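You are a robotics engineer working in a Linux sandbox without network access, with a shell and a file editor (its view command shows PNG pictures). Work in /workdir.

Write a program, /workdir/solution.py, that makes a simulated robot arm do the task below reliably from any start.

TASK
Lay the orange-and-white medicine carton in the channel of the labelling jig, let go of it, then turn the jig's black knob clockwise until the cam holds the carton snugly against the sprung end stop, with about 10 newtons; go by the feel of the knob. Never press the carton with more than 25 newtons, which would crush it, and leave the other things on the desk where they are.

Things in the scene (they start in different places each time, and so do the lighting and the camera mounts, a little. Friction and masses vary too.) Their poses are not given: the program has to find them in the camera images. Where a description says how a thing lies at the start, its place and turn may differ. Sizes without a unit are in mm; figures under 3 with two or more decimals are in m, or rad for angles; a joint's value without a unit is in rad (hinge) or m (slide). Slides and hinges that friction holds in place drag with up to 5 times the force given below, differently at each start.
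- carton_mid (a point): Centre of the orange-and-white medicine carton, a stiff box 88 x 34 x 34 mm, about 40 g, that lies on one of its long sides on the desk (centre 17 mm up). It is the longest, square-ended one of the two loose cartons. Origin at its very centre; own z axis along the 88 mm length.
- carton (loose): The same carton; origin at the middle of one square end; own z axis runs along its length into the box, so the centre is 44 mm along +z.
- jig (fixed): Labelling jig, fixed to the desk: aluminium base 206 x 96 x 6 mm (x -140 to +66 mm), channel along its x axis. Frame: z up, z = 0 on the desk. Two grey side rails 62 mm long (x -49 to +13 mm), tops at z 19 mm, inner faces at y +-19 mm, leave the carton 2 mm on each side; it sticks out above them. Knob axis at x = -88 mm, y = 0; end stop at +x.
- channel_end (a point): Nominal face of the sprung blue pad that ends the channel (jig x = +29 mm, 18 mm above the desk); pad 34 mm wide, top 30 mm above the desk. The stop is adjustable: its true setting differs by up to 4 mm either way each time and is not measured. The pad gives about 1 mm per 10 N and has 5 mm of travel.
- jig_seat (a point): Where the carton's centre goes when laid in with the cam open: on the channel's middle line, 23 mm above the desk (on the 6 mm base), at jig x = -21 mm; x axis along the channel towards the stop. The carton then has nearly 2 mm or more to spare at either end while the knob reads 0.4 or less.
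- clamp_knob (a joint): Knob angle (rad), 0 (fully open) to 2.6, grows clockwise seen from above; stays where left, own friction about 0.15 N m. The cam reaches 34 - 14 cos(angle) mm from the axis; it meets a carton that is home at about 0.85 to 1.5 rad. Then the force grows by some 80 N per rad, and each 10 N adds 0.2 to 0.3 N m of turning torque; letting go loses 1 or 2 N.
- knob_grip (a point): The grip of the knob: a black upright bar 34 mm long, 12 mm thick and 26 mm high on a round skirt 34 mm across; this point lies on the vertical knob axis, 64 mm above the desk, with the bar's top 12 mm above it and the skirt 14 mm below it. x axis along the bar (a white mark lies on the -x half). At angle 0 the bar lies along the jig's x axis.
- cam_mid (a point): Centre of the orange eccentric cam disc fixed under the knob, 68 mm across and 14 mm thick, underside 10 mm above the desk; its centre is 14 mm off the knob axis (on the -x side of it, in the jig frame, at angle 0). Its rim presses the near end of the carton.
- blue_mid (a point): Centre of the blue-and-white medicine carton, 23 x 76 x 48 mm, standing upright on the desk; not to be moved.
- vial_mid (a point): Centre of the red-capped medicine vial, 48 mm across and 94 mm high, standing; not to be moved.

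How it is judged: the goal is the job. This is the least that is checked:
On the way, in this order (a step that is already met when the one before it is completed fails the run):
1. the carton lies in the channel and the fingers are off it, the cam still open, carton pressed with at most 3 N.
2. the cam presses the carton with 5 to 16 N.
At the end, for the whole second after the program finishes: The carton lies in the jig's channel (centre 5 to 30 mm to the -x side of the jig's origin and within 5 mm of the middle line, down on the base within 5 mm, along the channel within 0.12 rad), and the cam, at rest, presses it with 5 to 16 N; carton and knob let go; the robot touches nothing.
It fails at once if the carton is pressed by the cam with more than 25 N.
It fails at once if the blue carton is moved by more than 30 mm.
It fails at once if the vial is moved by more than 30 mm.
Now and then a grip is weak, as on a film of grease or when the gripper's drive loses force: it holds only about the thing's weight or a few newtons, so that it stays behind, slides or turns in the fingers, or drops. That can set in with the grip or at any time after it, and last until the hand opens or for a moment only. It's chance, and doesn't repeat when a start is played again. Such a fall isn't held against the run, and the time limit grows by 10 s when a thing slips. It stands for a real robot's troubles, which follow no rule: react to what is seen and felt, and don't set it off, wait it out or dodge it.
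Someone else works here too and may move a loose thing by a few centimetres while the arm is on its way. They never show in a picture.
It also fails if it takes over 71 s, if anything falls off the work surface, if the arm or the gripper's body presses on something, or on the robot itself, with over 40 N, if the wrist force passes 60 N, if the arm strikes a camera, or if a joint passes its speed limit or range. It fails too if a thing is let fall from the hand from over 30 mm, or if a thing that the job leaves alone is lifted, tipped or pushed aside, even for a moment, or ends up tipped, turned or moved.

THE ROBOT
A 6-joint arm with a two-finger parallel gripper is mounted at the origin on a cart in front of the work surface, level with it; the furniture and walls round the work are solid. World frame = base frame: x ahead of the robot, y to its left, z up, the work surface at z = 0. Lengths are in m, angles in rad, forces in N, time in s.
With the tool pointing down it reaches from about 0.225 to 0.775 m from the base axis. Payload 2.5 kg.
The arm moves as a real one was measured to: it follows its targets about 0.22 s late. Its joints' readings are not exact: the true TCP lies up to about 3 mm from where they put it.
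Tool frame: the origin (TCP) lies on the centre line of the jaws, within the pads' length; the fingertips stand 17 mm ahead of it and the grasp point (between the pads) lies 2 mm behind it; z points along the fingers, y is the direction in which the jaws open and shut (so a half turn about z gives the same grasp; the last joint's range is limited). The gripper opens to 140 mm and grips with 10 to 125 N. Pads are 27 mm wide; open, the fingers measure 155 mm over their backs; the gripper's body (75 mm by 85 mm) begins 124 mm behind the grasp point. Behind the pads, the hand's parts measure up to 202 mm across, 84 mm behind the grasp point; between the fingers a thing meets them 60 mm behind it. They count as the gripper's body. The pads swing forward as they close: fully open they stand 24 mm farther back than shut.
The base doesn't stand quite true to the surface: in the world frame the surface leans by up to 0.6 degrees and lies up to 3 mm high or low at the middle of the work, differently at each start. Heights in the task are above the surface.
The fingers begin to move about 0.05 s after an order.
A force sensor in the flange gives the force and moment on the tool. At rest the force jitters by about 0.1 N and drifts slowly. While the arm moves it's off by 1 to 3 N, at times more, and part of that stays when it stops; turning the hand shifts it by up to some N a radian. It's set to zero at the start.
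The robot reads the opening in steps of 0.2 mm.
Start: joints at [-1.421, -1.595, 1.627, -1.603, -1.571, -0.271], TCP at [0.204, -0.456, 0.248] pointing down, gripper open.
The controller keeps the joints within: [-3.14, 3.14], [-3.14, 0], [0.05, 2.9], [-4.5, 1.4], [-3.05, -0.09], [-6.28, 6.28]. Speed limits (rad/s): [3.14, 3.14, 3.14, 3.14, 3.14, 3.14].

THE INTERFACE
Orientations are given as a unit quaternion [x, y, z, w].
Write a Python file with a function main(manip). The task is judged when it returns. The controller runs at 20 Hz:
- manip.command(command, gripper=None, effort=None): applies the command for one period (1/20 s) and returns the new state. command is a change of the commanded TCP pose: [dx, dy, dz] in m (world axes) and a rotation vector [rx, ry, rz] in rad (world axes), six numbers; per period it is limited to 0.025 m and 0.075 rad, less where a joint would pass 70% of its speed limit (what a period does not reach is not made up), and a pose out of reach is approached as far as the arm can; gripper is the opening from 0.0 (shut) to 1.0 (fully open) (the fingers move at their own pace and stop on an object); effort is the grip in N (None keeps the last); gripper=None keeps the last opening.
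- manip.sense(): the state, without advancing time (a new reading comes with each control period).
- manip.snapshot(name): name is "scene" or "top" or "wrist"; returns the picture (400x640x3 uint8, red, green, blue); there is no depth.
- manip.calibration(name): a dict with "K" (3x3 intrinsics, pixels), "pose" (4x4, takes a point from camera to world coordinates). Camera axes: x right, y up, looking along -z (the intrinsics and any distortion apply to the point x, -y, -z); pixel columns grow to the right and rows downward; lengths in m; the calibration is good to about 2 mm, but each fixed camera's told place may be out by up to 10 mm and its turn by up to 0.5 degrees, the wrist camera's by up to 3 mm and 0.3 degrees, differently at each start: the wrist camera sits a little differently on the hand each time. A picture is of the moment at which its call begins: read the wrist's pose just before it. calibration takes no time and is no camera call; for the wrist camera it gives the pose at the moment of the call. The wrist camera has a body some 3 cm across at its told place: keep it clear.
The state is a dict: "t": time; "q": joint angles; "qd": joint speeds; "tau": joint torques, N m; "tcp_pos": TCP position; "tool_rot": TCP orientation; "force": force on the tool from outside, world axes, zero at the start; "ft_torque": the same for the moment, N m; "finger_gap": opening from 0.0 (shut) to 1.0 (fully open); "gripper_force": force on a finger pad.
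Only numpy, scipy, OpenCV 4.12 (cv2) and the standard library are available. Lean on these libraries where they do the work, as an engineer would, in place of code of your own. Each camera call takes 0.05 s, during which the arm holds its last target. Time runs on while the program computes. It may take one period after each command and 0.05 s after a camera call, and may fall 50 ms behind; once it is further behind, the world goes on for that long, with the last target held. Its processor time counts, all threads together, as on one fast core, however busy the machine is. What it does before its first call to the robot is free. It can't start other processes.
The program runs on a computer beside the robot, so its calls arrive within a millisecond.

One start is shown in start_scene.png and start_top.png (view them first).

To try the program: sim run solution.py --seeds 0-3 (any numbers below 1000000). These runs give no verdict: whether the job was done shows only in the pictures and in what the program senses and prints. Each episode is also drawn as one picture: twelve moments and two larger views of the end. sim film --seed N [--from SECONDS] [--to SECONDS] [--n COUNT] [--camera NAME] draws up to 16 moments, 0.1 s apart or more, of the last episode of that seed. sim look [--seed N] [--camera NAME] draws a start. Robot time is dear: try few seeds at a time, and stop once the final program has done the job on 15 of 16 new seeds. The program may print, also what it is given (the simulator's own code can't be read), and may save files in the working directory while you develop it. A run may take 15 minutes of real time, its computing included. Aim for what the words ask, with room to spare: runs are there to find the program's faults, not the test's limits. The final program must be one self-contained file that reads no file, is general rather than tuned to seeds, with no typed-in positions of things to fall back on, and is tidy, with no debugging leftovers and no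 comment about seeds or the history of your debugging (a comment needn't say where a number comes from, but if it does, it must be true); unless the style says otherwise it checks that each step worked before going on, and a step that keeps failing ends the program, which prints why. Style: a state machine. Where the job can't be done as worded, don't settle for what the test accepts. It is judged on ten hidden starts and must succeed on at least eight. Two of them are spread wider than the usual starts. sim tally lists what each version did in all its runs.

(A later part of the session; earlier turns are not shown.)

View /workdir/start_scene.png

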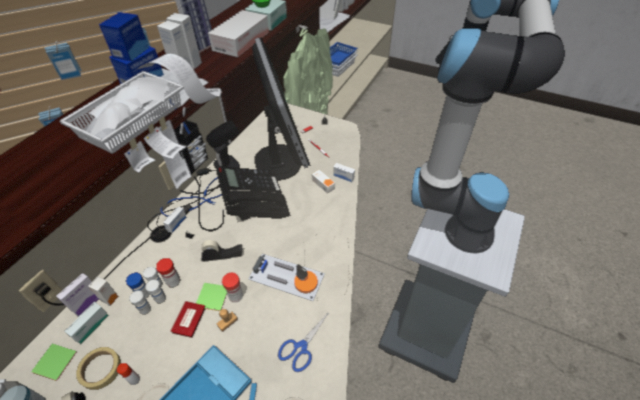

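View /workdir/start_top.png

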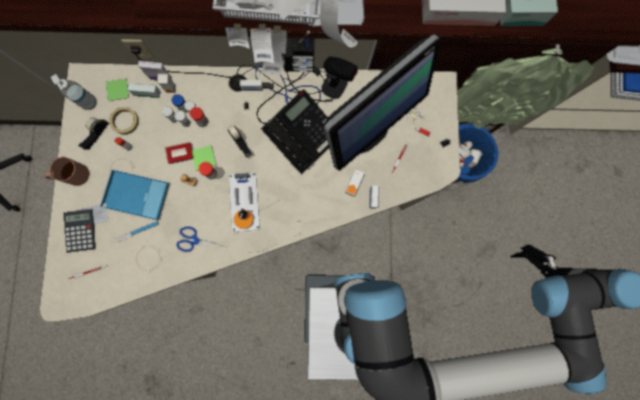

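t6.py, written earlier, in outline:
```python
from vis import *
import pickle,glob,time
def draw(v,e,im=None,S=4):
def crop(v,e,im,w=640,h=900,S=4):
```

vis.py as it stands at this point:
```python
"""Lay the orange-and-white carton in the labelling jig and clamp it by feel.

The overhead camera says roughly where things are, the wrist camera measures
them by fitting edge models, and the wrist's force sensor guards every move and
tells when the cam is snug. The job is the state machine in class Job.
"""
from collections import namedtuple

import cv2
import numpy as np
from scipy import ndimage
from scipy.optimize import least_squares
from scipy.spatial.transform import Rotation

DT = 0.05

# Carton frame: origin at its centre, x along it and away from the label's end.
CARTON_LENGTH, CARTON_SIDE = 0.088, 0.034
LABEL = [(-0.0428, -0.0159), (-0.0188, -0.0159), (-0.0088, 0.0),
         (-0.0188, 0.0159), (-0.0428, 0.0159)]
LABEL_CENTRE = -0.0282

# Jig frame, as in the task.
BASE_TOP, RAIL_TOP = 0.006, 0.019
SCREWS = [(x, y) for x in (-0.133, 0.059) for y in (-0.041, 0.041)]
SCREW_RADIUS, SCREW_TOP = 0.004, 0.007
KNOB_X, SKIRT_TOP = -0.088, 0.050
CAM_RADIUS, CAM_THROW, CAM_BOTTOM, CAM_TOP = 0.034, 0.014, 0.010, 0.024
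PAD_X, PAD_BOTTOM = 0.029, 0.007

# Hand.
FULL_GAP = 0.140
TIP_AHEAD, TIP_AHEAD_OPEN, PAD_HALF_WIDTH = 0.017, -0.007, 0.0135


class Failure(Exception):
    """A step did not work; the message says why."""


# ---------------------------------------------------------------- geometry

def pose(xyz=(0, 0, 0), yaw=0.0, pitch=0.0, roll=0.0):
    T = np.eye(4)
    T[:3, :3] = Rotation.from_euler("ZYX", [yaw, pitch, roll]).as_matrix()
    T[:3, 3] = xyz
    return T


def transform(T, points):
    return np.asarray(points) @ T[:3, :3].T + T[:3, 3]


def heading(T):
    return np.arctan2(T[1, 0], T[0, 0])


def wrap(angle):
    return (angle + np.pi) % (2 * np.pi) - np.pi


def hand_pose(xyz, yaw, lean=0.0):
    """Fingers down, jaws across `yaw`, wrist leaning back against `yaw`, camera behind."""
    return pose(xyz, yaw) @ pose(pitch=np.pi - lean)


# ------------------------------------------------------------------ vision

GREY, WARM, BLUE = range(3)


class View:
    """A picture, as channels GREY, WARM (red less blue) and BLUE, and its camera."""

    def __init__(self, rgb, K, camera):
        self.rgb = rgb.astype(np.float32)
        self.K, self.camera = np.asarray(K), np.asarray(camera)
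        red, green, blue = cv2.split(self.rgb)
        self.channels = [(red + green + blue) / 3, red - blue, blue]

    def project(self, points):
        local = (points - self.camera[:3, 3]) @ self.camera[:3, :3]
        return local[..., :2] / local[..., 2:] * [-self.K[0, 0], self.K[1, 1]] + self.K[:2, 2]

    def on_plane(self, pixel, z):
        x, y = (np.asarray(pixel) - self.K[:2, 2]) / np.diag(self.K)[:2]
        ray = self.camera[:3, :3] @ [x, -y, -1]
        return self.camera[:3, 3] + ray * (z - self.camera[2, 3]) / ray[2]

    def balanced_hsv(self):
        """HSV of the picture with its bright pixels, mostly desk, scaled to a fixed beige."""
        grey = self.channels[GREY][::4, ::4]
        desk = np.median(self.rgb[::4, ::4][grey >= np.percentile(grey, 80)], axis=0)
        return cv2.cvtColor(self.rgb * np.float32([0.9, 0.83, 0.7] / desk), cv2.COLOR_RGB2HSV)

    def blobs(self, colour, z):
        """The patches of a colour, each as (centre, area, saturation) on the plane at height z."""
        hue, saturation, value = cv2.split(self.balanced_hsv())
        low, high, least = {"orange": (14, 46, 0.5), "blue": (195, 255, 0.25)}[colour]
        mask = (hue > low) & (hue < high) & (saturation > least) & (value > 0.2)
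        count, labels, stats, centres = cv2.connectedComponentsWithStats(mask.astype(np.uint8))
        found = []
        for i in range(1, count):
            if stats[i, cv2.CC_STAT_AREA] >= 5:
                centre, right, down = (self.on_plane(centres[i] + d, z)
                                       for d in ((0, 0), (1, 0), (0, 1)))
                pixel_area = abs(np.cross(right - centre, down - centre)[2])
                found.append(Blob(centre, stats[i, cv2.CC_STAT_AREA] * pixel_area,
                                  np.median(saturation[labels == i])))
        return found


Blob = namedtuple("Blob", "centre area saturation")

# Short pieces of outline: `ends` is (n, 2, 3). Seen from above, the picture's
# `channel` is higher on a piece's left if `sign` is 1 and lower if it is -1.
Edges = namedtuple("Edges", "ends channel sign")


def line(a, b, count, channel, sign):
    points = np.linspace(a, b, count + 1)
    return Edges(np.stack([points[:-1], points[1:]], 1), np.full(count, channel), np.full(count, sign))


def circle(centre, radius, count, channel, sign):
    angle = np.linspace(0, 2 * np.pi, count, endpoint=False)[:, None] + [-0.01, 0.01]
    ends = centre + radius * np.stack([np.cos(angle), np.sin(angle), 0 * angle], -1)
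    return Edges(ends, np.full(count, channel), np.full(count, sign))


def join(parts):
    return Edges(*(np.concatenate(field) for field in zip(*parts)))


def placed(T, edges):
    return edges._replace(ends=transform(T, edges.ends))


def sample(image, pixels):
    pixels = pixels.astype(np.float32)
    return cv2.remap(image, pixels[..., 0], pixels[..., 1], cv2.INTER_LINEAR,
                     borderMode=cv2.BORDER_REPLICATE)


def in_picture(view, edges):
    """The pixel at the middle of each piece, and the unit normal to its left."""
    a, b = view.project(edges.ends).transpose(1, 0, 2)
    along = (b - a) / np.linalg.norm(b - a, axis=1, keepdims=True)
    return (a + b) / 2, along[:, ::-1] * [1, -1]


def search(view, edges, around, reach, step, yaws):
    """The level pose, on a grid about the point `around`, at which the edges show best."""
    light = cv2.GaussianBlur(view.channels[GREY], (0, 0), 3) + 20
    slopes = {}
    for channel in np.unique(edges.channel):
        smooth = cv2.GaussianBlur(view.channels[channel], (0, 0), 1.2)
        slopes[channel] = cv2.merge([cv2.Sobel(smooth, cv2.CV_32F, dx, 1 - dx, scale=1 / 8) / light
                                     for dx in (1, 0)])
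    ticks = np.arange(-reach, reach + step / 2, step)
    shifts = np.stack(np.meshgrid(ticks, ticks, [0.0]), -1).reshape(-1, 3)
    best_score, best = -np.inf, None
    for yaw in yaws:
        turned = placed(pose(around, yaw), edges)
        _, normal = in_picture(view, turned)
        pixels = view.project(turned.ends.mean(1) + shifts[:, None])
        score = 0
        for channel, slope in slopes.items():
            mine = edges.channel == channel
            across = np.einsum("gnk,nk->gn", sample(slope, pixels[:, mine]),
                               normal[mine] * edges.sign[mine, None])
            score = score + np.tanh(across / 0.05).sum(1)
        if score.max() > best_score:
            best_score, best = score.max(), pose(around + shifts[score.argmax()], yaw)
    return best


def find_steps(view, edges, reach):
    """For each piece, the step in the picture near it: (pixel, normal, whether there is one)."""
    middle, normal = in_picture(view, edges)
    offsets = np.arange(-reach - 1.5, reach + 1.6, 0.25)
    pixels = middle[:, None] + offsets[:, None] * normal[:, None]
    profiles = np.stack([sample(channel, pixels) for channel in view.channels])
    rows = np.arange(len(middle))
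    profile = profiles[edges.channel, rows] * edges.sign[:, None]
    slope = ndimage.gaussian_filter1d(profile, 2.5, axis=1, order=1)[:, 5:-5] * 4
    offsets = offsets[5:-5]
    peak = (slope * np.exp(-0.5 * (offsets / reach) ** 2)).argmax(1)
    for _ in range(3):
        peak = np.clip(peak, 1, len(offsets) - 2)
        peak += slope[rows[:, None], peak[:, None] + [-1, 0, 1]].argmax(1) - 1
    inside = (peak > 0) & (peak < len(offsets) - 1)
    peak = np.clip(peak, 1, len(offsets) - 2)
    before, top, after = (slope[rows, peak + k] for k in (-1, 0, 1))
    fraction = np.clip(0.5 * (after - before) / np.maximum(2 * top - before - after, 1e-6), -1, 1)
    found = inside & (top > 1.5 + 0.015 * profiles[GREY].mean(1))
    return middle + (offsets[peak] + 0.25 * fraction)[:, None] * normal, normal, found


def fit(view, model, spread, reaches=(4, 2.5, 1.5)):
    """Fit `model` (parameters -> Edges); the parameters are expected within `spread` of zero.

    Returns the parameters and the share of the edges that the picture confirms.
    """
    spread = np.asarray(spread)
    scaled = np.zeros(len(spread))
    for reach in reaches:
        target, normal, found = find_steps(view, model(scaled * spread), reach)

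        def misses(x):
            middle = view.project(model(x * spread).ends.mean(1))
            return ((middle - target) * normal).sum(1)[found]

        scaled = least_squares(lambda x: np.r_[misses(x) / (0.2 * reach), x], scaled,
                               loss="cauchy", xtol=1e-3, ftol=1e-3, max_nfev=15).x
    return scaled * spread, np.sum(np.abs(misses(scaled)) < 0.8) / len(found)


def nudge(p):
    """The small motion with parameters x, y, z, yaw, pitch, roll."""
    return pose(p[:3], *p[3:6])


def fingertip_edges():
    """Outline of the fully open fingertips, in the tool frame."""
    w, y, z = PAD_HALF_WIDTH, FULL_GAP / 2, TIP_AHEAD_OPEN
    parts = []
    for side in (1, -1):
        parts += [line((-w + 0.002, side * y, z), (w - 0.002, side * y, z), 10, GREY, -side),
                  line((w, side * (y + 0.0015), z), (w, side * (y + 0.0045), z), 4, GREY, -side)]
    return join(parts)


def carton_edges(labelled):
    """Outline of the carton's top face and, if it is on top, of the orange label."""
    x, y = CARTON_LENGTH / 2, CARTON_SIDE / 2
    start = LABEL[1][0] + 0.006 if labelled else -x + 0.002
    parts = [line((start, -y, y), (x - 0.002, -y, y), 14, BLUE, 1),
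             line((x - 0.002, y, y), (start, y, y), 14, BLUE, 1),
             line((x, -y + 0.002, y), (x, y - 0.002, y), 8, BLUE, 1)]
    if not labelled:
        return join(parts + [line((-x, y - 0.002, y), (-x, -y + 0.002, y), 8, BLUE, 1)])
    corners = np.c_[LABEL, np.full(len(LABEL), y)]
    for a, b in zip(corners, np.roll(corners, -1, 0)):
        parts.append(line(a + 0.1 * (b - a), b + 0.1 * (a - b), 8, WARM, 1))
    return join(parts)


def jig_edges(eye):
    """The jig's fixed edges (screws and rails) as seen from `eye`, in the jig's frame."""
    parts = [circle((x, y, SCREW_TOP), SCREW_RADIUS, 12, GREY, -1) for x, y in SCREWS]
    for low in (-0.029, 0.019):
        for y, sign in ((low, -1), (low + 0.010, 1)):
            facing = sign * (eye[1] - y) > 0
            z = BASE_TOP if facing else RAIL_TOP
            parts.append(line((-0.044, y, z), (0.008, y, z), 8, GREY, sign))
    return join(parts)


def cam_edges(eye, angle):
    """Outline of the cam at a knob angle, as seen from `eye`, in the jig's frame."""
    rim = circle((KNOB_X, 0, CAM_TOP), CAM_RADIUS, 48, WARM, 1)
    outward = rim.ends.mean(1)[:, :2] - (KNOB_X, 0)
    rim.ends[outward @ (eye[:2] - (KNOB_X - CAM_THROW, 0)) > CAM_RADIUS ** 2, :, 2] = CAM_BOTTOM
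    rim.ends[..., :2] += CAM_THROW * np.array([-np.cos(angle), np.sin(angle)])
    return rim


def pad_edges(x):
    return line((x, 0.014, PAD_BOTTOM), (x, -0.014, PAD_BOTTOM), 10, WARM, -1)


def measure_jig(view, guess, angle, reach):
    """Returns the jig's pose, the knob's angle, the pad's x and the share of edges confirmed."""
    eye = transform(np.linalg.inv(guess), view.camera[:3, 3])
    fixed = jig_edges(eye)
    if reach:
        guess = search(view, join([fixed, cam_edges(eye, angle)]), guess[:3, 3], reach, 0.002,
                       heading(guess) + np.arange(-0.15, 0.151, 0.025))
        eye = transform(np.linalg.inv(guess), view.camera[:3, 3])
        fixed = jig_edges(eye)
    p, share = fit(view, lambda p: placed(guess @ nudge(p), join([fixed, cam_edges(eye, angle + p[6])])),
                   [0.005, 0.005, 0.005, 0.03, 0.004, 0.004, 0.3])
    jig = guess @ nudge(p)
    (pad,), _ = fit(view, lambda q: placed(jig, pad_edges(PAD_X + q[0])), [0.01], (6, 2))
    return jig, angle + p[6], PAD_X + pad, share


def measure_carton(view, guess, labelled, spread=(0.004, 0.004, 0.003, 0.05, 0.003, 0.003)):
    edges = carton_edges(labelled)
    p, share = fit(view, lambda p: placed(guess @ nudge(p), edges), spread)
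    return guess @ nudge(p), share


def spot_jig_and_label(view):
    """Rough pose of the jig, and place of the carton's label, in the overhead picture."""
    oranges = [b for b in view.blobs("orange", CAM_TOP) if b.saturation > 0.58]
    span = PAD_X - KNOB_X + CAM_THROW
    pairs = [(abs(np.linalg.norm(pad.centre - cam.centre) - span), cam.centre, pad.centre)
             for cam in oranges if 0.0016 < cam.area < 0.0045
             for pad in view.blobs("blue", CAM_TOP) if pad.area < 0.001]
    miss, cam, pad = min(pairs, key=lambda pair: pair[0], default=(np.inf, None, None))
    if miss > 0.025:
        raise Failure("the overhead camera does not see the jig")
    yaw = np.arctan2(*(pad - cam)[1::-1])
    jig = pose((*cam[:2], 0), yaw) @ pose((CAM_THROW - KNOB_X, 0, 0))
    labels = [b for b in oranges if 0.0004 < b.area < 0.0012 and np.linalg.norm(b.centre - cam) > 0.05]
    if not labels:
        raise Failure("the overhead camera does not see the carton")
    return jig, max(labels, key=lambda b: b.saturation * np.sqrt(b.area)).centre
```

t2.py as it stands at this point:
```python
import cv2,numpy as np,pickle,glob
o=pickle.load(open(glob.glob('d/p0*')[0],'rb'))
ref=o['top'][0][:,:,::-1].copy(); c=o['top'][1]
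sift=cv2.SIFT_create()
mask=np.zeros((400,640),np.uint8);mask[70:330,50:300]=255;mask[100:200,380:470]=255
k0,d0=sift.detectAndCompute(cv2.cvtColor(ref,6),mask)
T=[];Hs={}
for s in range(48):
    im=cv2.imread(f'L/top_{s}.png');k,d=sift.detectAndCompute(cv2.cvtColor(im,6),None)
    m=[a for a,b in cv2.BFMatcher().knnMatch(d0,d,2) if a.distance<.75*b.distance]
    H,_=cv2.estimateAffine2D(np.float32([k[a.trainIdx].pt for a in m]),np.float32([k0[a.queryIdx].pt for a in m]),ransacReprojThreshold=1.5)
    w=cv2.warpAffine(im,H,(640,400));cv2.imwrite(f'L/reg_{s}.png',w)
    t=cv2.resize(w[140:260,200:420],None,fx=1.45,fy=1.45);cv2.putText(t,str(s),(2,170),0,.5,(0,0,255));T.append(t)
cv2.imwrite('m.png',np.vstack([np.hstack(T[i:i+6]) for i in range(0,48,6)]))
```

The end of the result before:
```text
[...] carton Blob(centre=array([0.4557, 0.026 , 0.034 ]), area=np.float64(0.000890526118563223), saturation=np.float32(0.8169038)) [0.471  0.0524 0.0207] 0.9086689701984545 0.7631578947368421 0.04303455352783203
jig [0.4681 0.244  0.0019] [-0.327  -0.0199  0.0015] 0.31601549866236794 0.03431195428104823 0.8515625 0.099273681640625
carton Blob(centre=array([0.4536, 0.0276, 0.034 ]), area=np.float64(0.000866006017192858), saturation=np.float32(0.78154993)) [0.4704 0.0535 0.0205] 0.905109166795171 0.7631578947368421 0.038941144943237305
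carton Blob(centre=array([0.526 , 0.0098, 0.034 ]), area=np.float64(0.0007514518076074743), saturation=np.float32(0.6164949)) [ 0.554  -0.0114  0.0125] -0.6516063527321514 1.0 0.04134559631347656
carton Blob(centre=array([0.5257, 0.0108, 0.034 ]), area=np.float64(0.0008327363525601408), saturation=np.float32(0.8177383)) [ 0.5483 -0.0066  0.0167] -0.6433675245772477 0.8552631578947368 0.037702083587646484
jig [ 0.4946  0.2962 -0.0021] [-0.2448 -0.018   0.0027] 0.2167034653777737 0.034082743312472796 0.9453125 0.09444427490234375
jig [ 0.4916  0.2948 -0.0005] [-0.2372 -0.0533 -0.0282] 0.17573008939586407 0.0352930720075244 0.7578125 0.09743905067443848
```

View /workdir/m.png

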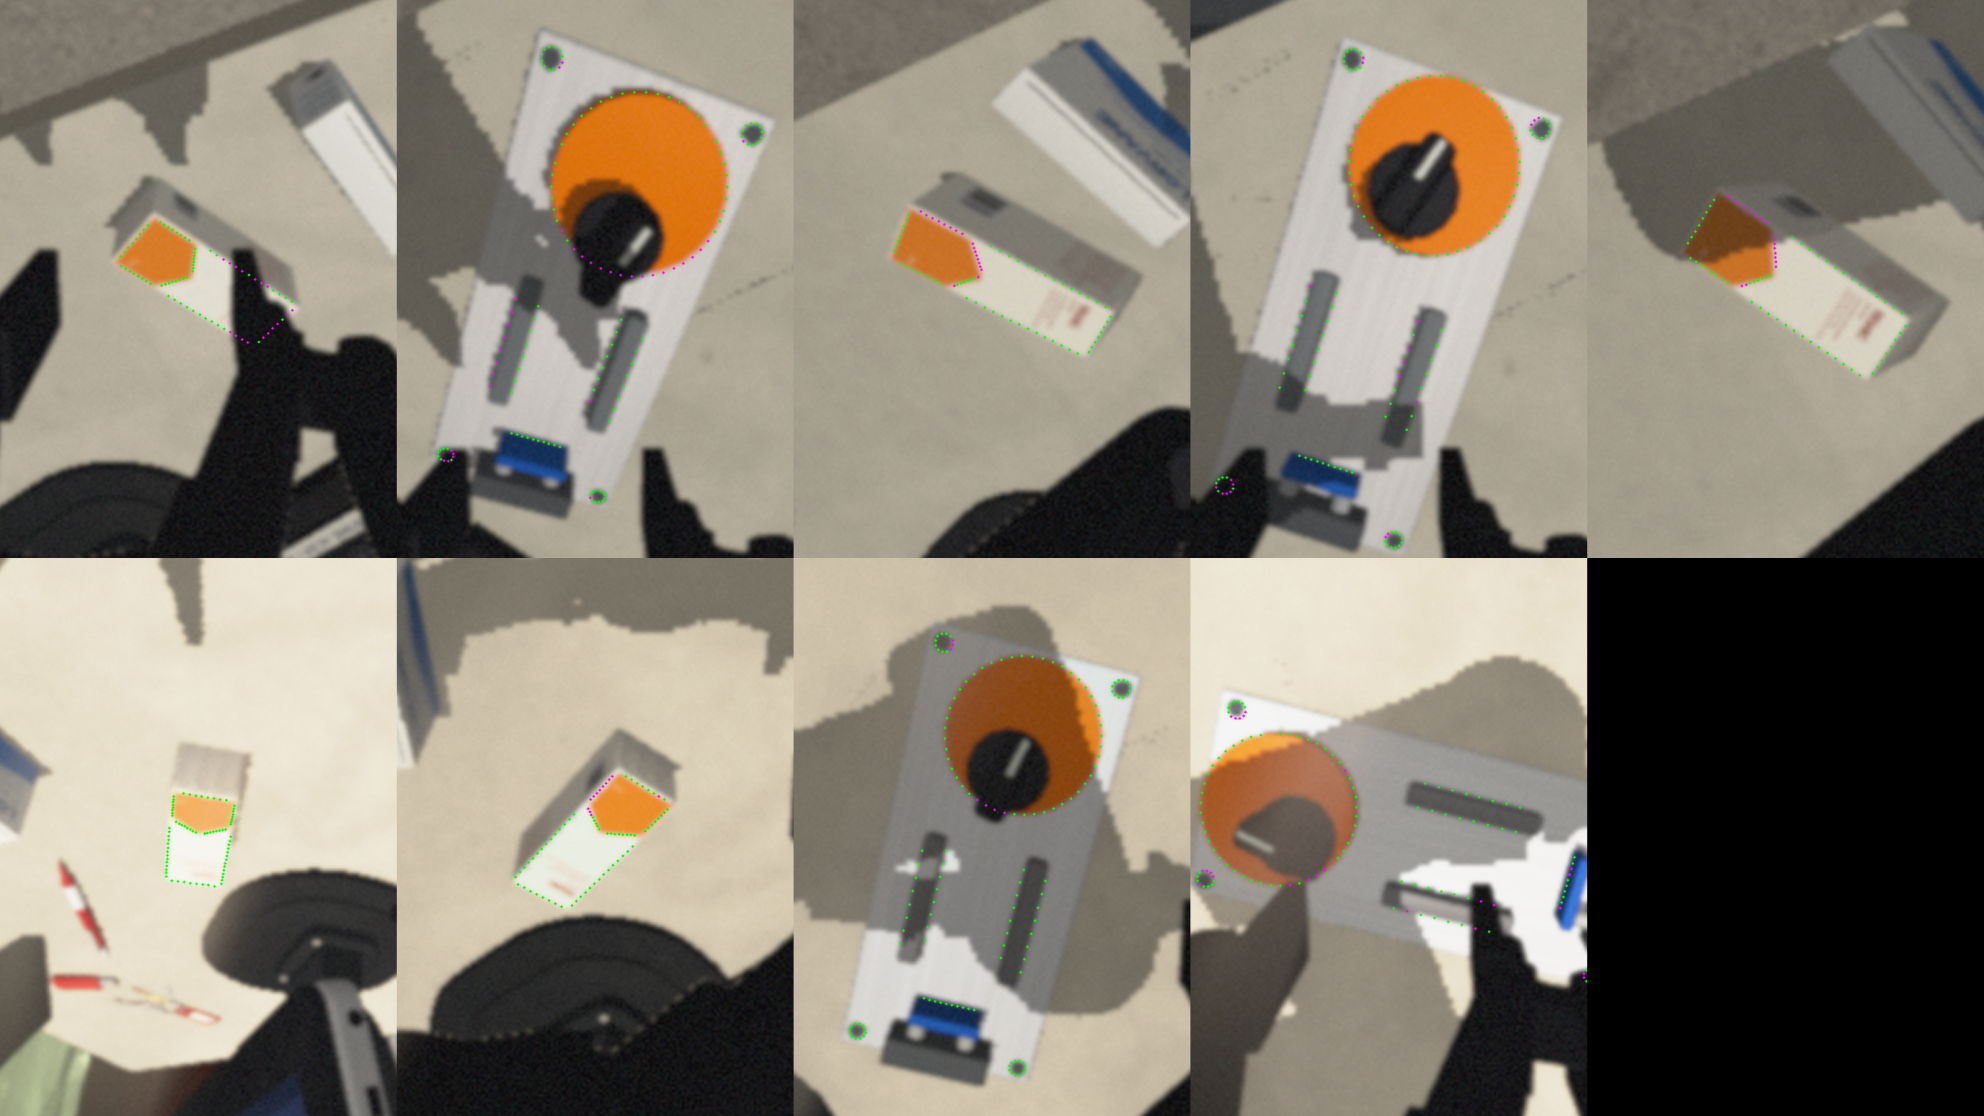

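```bash
cd /workdir; cat > t7.py <<'E'
from vis import *
from t6 import *
O=pickle.load(open(glob.glob('d/p1*')[0],'rb'))[0]+pickle.load(open(glob.glob('d/p2*')[0],'rb'))[0]
def rect(v,T,z,xr,yr,res):
    a,b=np.meshgrid(np.arange(*xr,res),np.arange(yr[1],yr[0],-res));p=v.project(transform(T,np.stack([a,b,0*a+z],-1)))
    im=cv2.remap(v.rgb[:,:,::-1].astype(np.uint8),np.float32(p[...,0]),np.float32(p[...,1]),cv2.INTER_CUBIC)
    return im,lambda x,y:(int(round((x-xr[0])/res)),int(round((yr[1]-y)/res)))
A=[];B=[]
for i,o in enumerate(O):
    v=View(o['wrist'][0],o['wrist'][1]['K'],o['wrist'][1]['pose'])
    j,l=((pose((.467,.243,0),-.3),(.45,.03)) if i<4 else (pose((.49,.3,0),-.25),(.53,.01)))
    if i in(2,3,7,8):
      J,a,p,sh=measure_jig(v,j,.15,.026);eye=transform(np.linalg.inv(J),v.camera[:3,3]);print('eye',eye)
      e=placed(J,jig_edges(eye));m,n=in_picture(v,e);t,_,f=find_steps(v,e,2.5);r=((t-m)*n).sum(1)
      print('screw',r[:48].reshape(4,12).mean(1),'rails',np.median(r[48:].reshape(4,8),1))
      for z in (.006,.019,.030):
        im,f=rect(v,J,z,(-.06,.07),(-.05,.05),.00033)
        for x in (-.049,.013,.025,.033,.066):cv2.line(im,f(x,-.05),f(x,.05),(0,255,0))
        for y in (-.029,-.019,.019,.029):cv2.line(im,f(-.06,y),f(.07,y),(0,255,0))
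        A.append(im)
    if i in(2,3,5,6):
      b=min([b for b in v.blobs('orange',.034) if b.area>3e-4],key=lambda b:np.linalg.norm(b.centre[:2]-l))
      sh_=pose((-LABEL_CENTRE,0,-.017))
      g=search(v,placed(sh_,carton_edges(True)),b.centre,.006,.002,np.arange(0,6.28,.08))@sh_
      C,sh=measure_carton(v,g,True);e=placed(C,carton_edges(True));m,n=in_picture(v,e);t,_,f=find_steps(v,e,2.5);r=((t-m)*n).sum(1)
      print('carton',[np.median(x).round(2) for x in np.split(r,[14,28,36,44,52,60,68])])
      im,f=rect(v,C,.017,(-.055,.055),(-.0275,.0275),.00018)
      cv2.polylines(im,[np.array([f(*p) for p in LABEL]),np.array([f(x*.044,y*.017) for x,y in((-1,-1),(1,-1),(1,1),(-1,1))])],True,(0,255,0));B.append(cv2.resize(im,(int(im.shape[1]*A[0].shape[0]/im.shape[0]),A[0].shape[0])))
cv2.imwrite('m.png',np.vstack([np.hstack(A[3*k:3*k+3]+[B[k]]) for k in range(4)]))
E
python3 t7.py
```

View /workdir/m.png

```text
eye [-0.1643 -0.0269  0.2991]
screw [ 0.33    0.2449 -0.5926  0.2454] rails [-1.3389 -0.1031 -0.4627  0.2182]
carton [np.float64(-0.1), np.float64(-0.15), np.float64(-0.0), np.float64(0.08), np.float64(0.05), np.float64(1.19), np.float64(1.11), np.float64(0.05)]
eye [-0.0565  0.0059  0.3163]
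screw [0.3182 0.3182 0.5326 0.3759] rails [-0.433  -0.2064 -0.8432  0.4931]
carton [np.float64(-0.05), np.float64(-0.06), np.float64(-0.09), np.float64(0.06), np.float64(0.3), np.float64(1.29), np.float64(1.26), np.float64(0.06)]
carton [np.float64(-0.12), np.float64(-0.04), np.float64(-0.15), np.float64(0.2), np.float64(0.27), np.float64(0.39), np.float64(0.28), np.float64(0.15)]
carton [np.float64(-0.16), np.float64(-0.27), np.float64(-0.06), np.float64(1.33), np.float64(0.61), np.float64(0.16), np.float64(0.03), np.float64(0.72)]
eye [-0.1104 -0.0044  0.3311]
screw [0.2914 0.2924 0.3221 0.3994] rails [-0.3782 -0.0953  0.3136  0.0271]
eye [-0.0218  0.0581  0.3308]
screw [ 0.3037  0.5376 -0.2649  0.7638] rails [ 0.1589 -0.1774  0.0129  0.0052]
```

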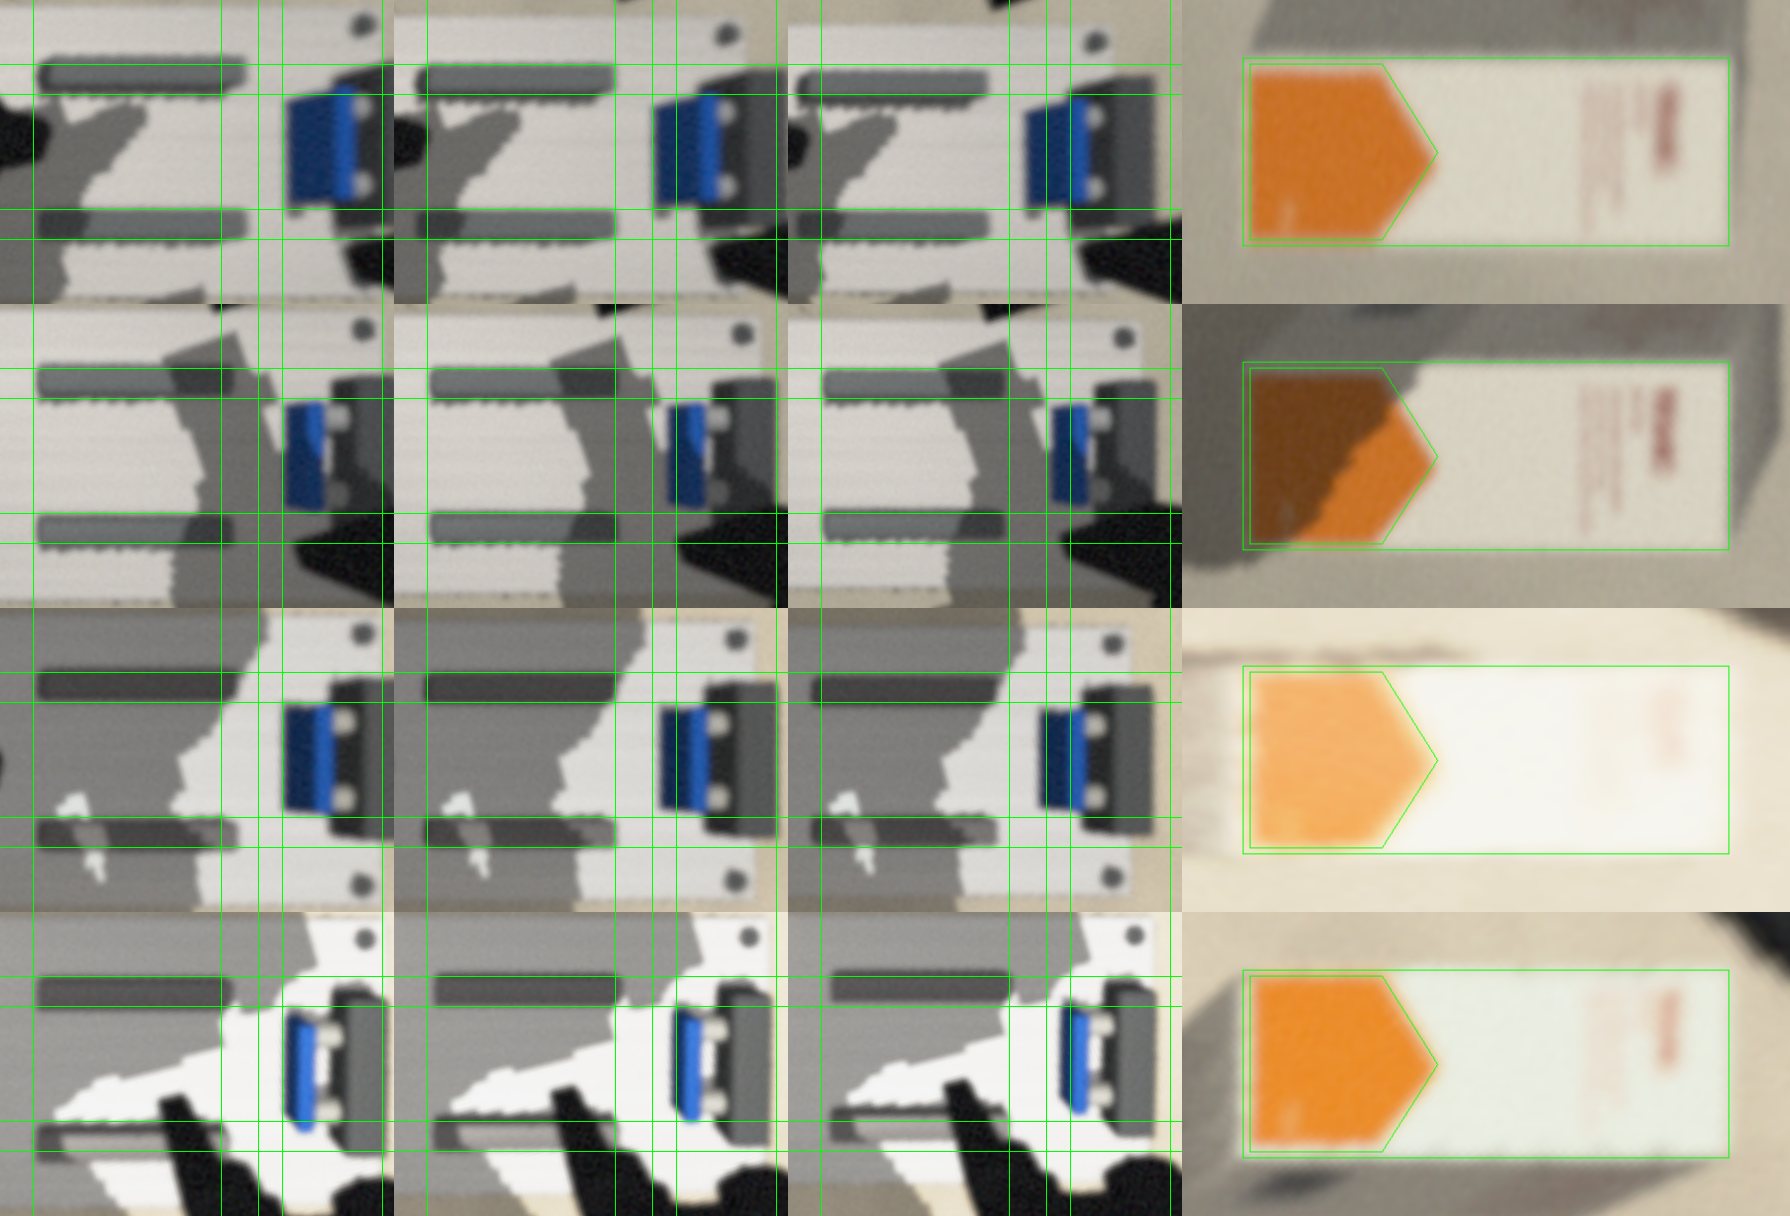

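```bash
cd /workdir; python3 - <<'E'
s=open('vis.py').read()
def rep(a,b):
    global s
    assert a in s,a
    s=s.replace(a,b)
def between(a,b,new):
    global s
    i=s.index(a);j=s.index(b,i) if b else len(s)
    s=s[:i]+new+s[j:]
between("LABEL = [","# Jig frame","""LABEL = [(-0.0424, -0.0154), (-0.0193, -0.0154), (-0.0093, 0.0),
         (-0.0193, 0.0154), (-0.0424, 0.0154)]
LABEL_CENTRE = -0.0282

""")
rep("0.004, 0.007\n","0.0037, 0.007\n")
rep("KNOB_X, SKIRT_TOP = -0.088, 0.050","SEAT_X, KNOB_X, SKIRT_TOP = -0.021, -0.088, 0.050")
rep("10, GREY, -side)","10, GREY, side)");rep("4, GREY, -side)","4, GREY, side)")
rep("""        scaled = least_squares(lambda x: np.r_[misses(x) / (0.2 * reach), x], scaled,
                               loss="cauchy", xtol""","""        def residuals(x):
            r = misses(x) / (0.2 * reach)
            return np.r_[np.sign(r) * np.sqrt(np.log1p(r ** 2)), x]  # Cauchy loss on the edges only

        scaled = least_squares(residuals, scaled, xtol""")
between("    def balanced_hsv","Blob = namedtuple",'''    def desk_colour(self):
        """The median colour of the picture's brightest fifth, which is mostly desk."""
        grey = self.channels[GREY][::4, ::4]
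        return np.median(self.rgb[::4, ::4][grey >= np.percentile(grey, 80)], axis=0)

    def orange_patches(self, z):
        """The orange patches, placed and measured as if they lay at height z."""
        balanced = self.rgb * np.float32(BEIGE / self.desk_colour())
        hue, saturation, value = cv2.split(cv2.cvtColor(balanced, cv2.COLOR_RGB2HSV))
        mask = (hue > 16) & (hue < 46) & (saturation > 0.5) & (value > 0.25)
        count, labels, stats, centres = cv2.connectedComponentsWithStats(mask.astype(np.uint8))
        patches = []
        for i in np.flatnonzero(stats[1:, cv2.CC_STAT_AREA] >= 15) + 1:
            centre, right, down = (self.on_plane(centres[i] + d, z) for d in ((0, 0), (1, 0), (0, 1)))
            pixel_area = abs(np.cross(right - centre, down - centre)[2])
            patches.append(Patch(centre, stats[i, cv2.CC_STAT_AREA] * pixel_area,
                                 np.percentile(saturation[labels == i], 75)))
        return patches


''')
rep('Blob = namedtuple("Blob"','Patch = namedtuple("Patch"')
rep("GREY, WARM, BLUE = range(3)\n","GREY, WARM, BLUE = range(3)\nBEIGE = (0.9, 0.83, 0.7)\n")
between("def jig_edges","def cam_edges",'''def screw_edges():
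    return join([circle((x, y, SCREW_TOP), SCREW_RADIUS, 16, GREY, -1) for x, y in SCREWS])


def rail_and_base_edges():
    """Long edges that are easy to find, though shadows blur them too much for measuring."""
    sides = [(-0.029, -1), (-0.019, 1), (0.019, -1), (0.029, 1)]
    return join([line((-0.046, y, RAIL_TOP), (0.010, y, RAIL_TOP), 6, GREY, sign) for y, sign in sides]
                + [line((-0.135, 0.048 * side, BASE_TOP), (0.060, 0.048 * side, BASE_TOP), 10, WARM, side)
                   for side in (1, -1)])


''')
between("def measure_jig",None,'''def measure_jig(view, guess, angle):
    """Returns the jig's pose, the knob's angle and the share of edges confirmed."""
    eye = transform(np.linalg.inv(guess), view.camera[:3, 3])
    screws = screw_edges()
    p, share = fit(view, lambda p: placed(guess @ nudge(p), join([screws, cam_edges(eye, angle + p[6])])),
                   [0.005, 0.005, 0.005, 0.03, 0.004, 0.004, 0.3])
    return guess @ nudge(p), angle + p[6], share


def find_jig(view, rough):
    """Like measure_jig, from the overhead camera's rough pose and with the cam about open."""
    eye = transform(np.linalg.inv(rough), view.camera[:3, 3])
    edges = join([screw_edges(), rail_and_base_edges(), cam_edges(eye, 0.2)])
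    guess = search(view, edges, rough[:3, 3], 0.028, 0.002, heading(rough) + np.arange(-0.15, 0.151, 0.025))
    return measure_jig(view, guess, 0.2)


def measure_carton(view, guess, labelled, spread=(0.004, 0.004, 0.003, 0.05, 0.003, 0.003)):
    """Returns the carton's pose and the share of edges confirmed."""
    edges = carton_edges(labelled)
    p, share = fit(view, lambda p: placed(guess @ nudge(p), edges), spread)
    return guess @ nudge(p), share


def find_labelled_carton(view, near, floor):
    """Like measure_carton, for a carton lying label up at height `floor` within reach of `near`."""
    from_label = pose((-LABEL_CENTRE, 0, -CARTON_SIDE / 2))
    edges = placed(from_label, carton_edges(True))
    best = None, 0.0
    for patch in view.orange_patches(floor + CARTON_SIDE):
        if 0.0003 < patch.area < 0.0014 and np.linalg.norm((patch.centre - near)[:2]) < 0.15:
            guess = search(view, edges, patch.centre, 0.006, 0.002, np.arange(0, 2 * np.pi, 0.08))
            best = max(best, measure_carton(view, guess @ from_label, True), key=lambda found: found[1])
    return best


def spot_jig_and_label(view):
    """Rough pose of the jig, and place of the carton's label, in the overhead picture."""
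    patches = [p for p in view.orange_patches(CAM_TOP) if REACH[0] < np.hypot(*p.centre[:2]) < REACH[1]]
    patches.sort(key=lambda p: -p.saturation)
    cams = [p for p in patches if 0.0017 < p.area < 0.0045]
    if not cams:
        raise Failure("the overhead camera does not see the jig")
    from_cam = pose((CAM_THROW - KNOB_X, 0, -CAM_TOP))
    jig = search(view, placed(from_cam, rail_and_base_edges()), cams[0].centre, 0.006, 0.003,
                 np.arange(0, 2 * np.pi, 0.04)) @ from_cam
    labels = [p for p in patches
              if 0.0004 < p.area < 0.0012 and np.linalg.norm(p.centre - cams[0].centre) > 0.05]
    if not labels:
        raise Failure("the overhead camera does not see the carton")
    return jig, labels[0].centre


class Obstacles:
    """The tall equipment on the desk, which is black, as the overhead camera outlines it."""

    LOWEST = 0.11  # parts of the hand below this height pass under the monitor

    def __init__(self, view):
        self.view = view
        dark = view.channels[GREY] < 0.38 * view.desk_colour().mean()
        count, labels, stats, centres = cv2.connectedComponentsWithStats(dark.astype(np.uint8))
        big = [i for i in range(1, count) if stats[i, cv2.CC_STAT_AREA] > 400
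               and view.on_plane(centres[i], self.LOWEST)[0] > CART_FRONT]
        free = ~ndimage.binary_fill_holes(np.isin(labels, big))
        metres_per_pixel = (view.camera[2, 3] - self.LOWEST) / view.K[0, 0]
        self.distance = metres_per_pixel * np.float32(
            ndimage.distance_transform_edt(free) - ndimage.distance_transform_edt(~free))

    def clearance(self, hands, gap):
        """The least room round the hand, with its jaws `gap` apart, over the given poses."""
        linkage = 0.048 + 0.38 * gap
        sections = [(0.0, 0.014, gap / 2 + 0.008), (-0.06, 0.02, linkage), (-0.09, 0.02, linkage),
                    (-0.125, 0.02, linkage), (-0.125, 0.038, 0.043), (-0.2, 0.038, 0.043),
                    (-0.3, 0.04, 0.04)]
        outline = [(i * x, j * y, z) for z, x, y in sections for i in (-1, 1) for j in (-1, 0, 1)]
        points = np.concatenate([transform(hand, outline) for hand in hands])
        return sample(self.distance, self.view.project(points[points[:, 2] > self.LOWEST])[None]).min()
''')
rep("# Hand.\n","# Robot.\nREACH = (0.225, 0.775)\nCART_FRONT = 0.3  # dark things nearer than this are the robot itself\n")
open('vis.py','w').write(s)
E
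cat > t8.py <<'E'
from vis import *
from t6 import *
c0=pickle.load(open(glob.glob('d/p0*')[0],'rb'));c=c0['top'][1];T=[]
for s in range(48):
    im=cv2.imread(f'L/top_{s}.png');v=View(im[:,:,::-1],c['K'],c['pose'])
    t=time.time();j,l=spot_jig_and_label(v);ob=Obstacles(v);t=time.time()-t
    ps=sorted([p for p in v.orange_patches(.024) if .225<np.hypot(*p.centre[:2])<.775],key=lambda p:-p.saturation)
    print(s,round(t,2),[(int(p.area*1e6),round(float(p.saturation),2)) for p in ps[:5]])
    im[ob.distance<0]=(255,0,255)
    cv2.polylines(im,[v.project(transform(j,[(-.14,-.048,0),(.066,-.048,0),(.066,.048,0),(-.14,.048,0)])).round().astype(int)],True,(0,200,0));cv2.circle(im,tuple(v.project(l).astype(int)),9,(255,0,0))
    T.append(im[120:270,190:430])
cv2.imwrite('m.png',np.vstack([np.hstack(T[i:i+8]) for i in range(0,48,8)]))
O=pickle.load(open(glob.glob('d/p2*')[0],'rb'))[0]
def tool(s):
    T=np.eye(4);T[:3,:3]=Rotation.from_quat(s['tool_rot']).as_matrix();T[:3,3]=s['tcp_pos'];return T
for o in [c0]+O[:4]:
    v=View(o['wrist'][0],o['wrist'][1]['K'],o['wrist'][1]['pose']);T=tool(o['s'])
    print('tips',fit(v,lambda p:placed(T@pose(p),fingertip_edges()),[.003]*3,(7,3,1.5)))
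E
python3 t8.py
```

View /workdir/m.png

```text
0 0.05 [(2772, 0.8), (808, 0.78)]
1 0.05 [(2852, 0.84), (841, 0.77)]
2 0.05 [(2621, 0.83), (806, 0.78)]
3 0.05 [(2608, 0.79), (809, 0.78)]
4 0.05 [(2632, 0.8), (733, 0.75)]
5 0.05 [(2391, 0.79), (702, 0.75)]
6 0.05 [(2421, 0.71), (653, 0.69)]
7 0.05 [(2499, 0.78), (761, 0.76)]
8 0.05 [(2344, 0.76), (637, 0.75)]
9 0.05 [(690, 0.76), (2413, 0.74)]
10 0.05 [(2450, 0.75), (690, 0.73)]
11 0.05 [(2859, 0.87), (846, 0.78)]
12 0.05 [(2445, 0.81), (725, 0.76)]
13 0.05 [(2518, 0.75), (807, 0.73)]
14 0.05 [(2756, 0.82), (792, 0.77)]
15 0.05 [(667, 0.69), (2369, 0.68)]
16 0.05 [(2503, 0.81), (717, 0.75)]
17 0.05 [(2364, 0.7), (695, 0.7)]
18 0.05 [(2651, 0.81), (776, 0.78)]
19 0.05 [(718, 0.75), (2278, 0.73)]
20 0.05 [(2883, 0.84), (778, 0.78)]
21 0.06 [(650, 0.72), (2318, 0.71)]
22 0.05 [(2454, 0.76), (709, 0.75)]
23 0.05 [(2701, 0.86), (792, 0.78)]
24 0.05 [(2721, 0.8), (729, 0.67)]
25 0.05 [(2573, 0.74), (709, 0.71)]
26 0.05 [(2378, 0.74), (711, 0.73)]
27 0.05 [(2665, 0.83), (785, 0.76)]
28 0.05 [(2718, 0.82), (795, 0.77)]
29 0.05 [(2560, 0.84), (736, 0.77)]
30 0.05 [(2539, 0.8), (827, 0.77)]
31 0.05 [(667, 0.75), (2385, 0.72)]
32 0.05 [(2703, 0.82), (753, 0.76)]
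33 0.05 [(2645, 0.85), (764, 0.75), (204, 0.64), (899, 0.58)]
34 0.05 [(2193, 0.69), (665, 0.67)]
35 0.05 [(666, 0.68), (2213, 0.67)]
36 0.05 [(2432, 0.73), (651, 0.7)]
37 0.05 [(679, 0.76), (2464, 0.75)]
38 0.05 [(2480, 0.73), (700, 0.7)]
39 0.05 [(2447, 0.81), (658, 0.75)]
40 0.05 [(769, 0.73), (2328, 0.7)]
41 0.05 [(2433, 0.78), (779, 0.74)]
42 0.05 [(665, 0.69), (2279, 0.68)]
43 0.05 [(2341, 0.78), (706, 0.75)]
44 0.05 [(2834, 0.86), (752, 0.77)]
45 0.05 [(2744, 0.87), (828, 0.78)]
46 0.05 [(2623, 0.8), (695, 0.75)]
47 0.05 [(2604, 0.78), (799, 0.77)]
tips (array([-0.0027,  0.0021, -0.0028]), np.float64(1.0))
tips (array([-0.0001, -0.0001, -0.0011]), np.float64(0.7142857142857143))
tips (array([-0.001 ,  0.    , -0.0015]), np.float64(0.7142857142857143))
tips (array([-0.001 ,  0.0001, -0.0014]), np.float64(0.8928571428571429))
tips (array([-0.001 ,  0.0001, -0.0013]), np.float64(0.8571428571428571))
```

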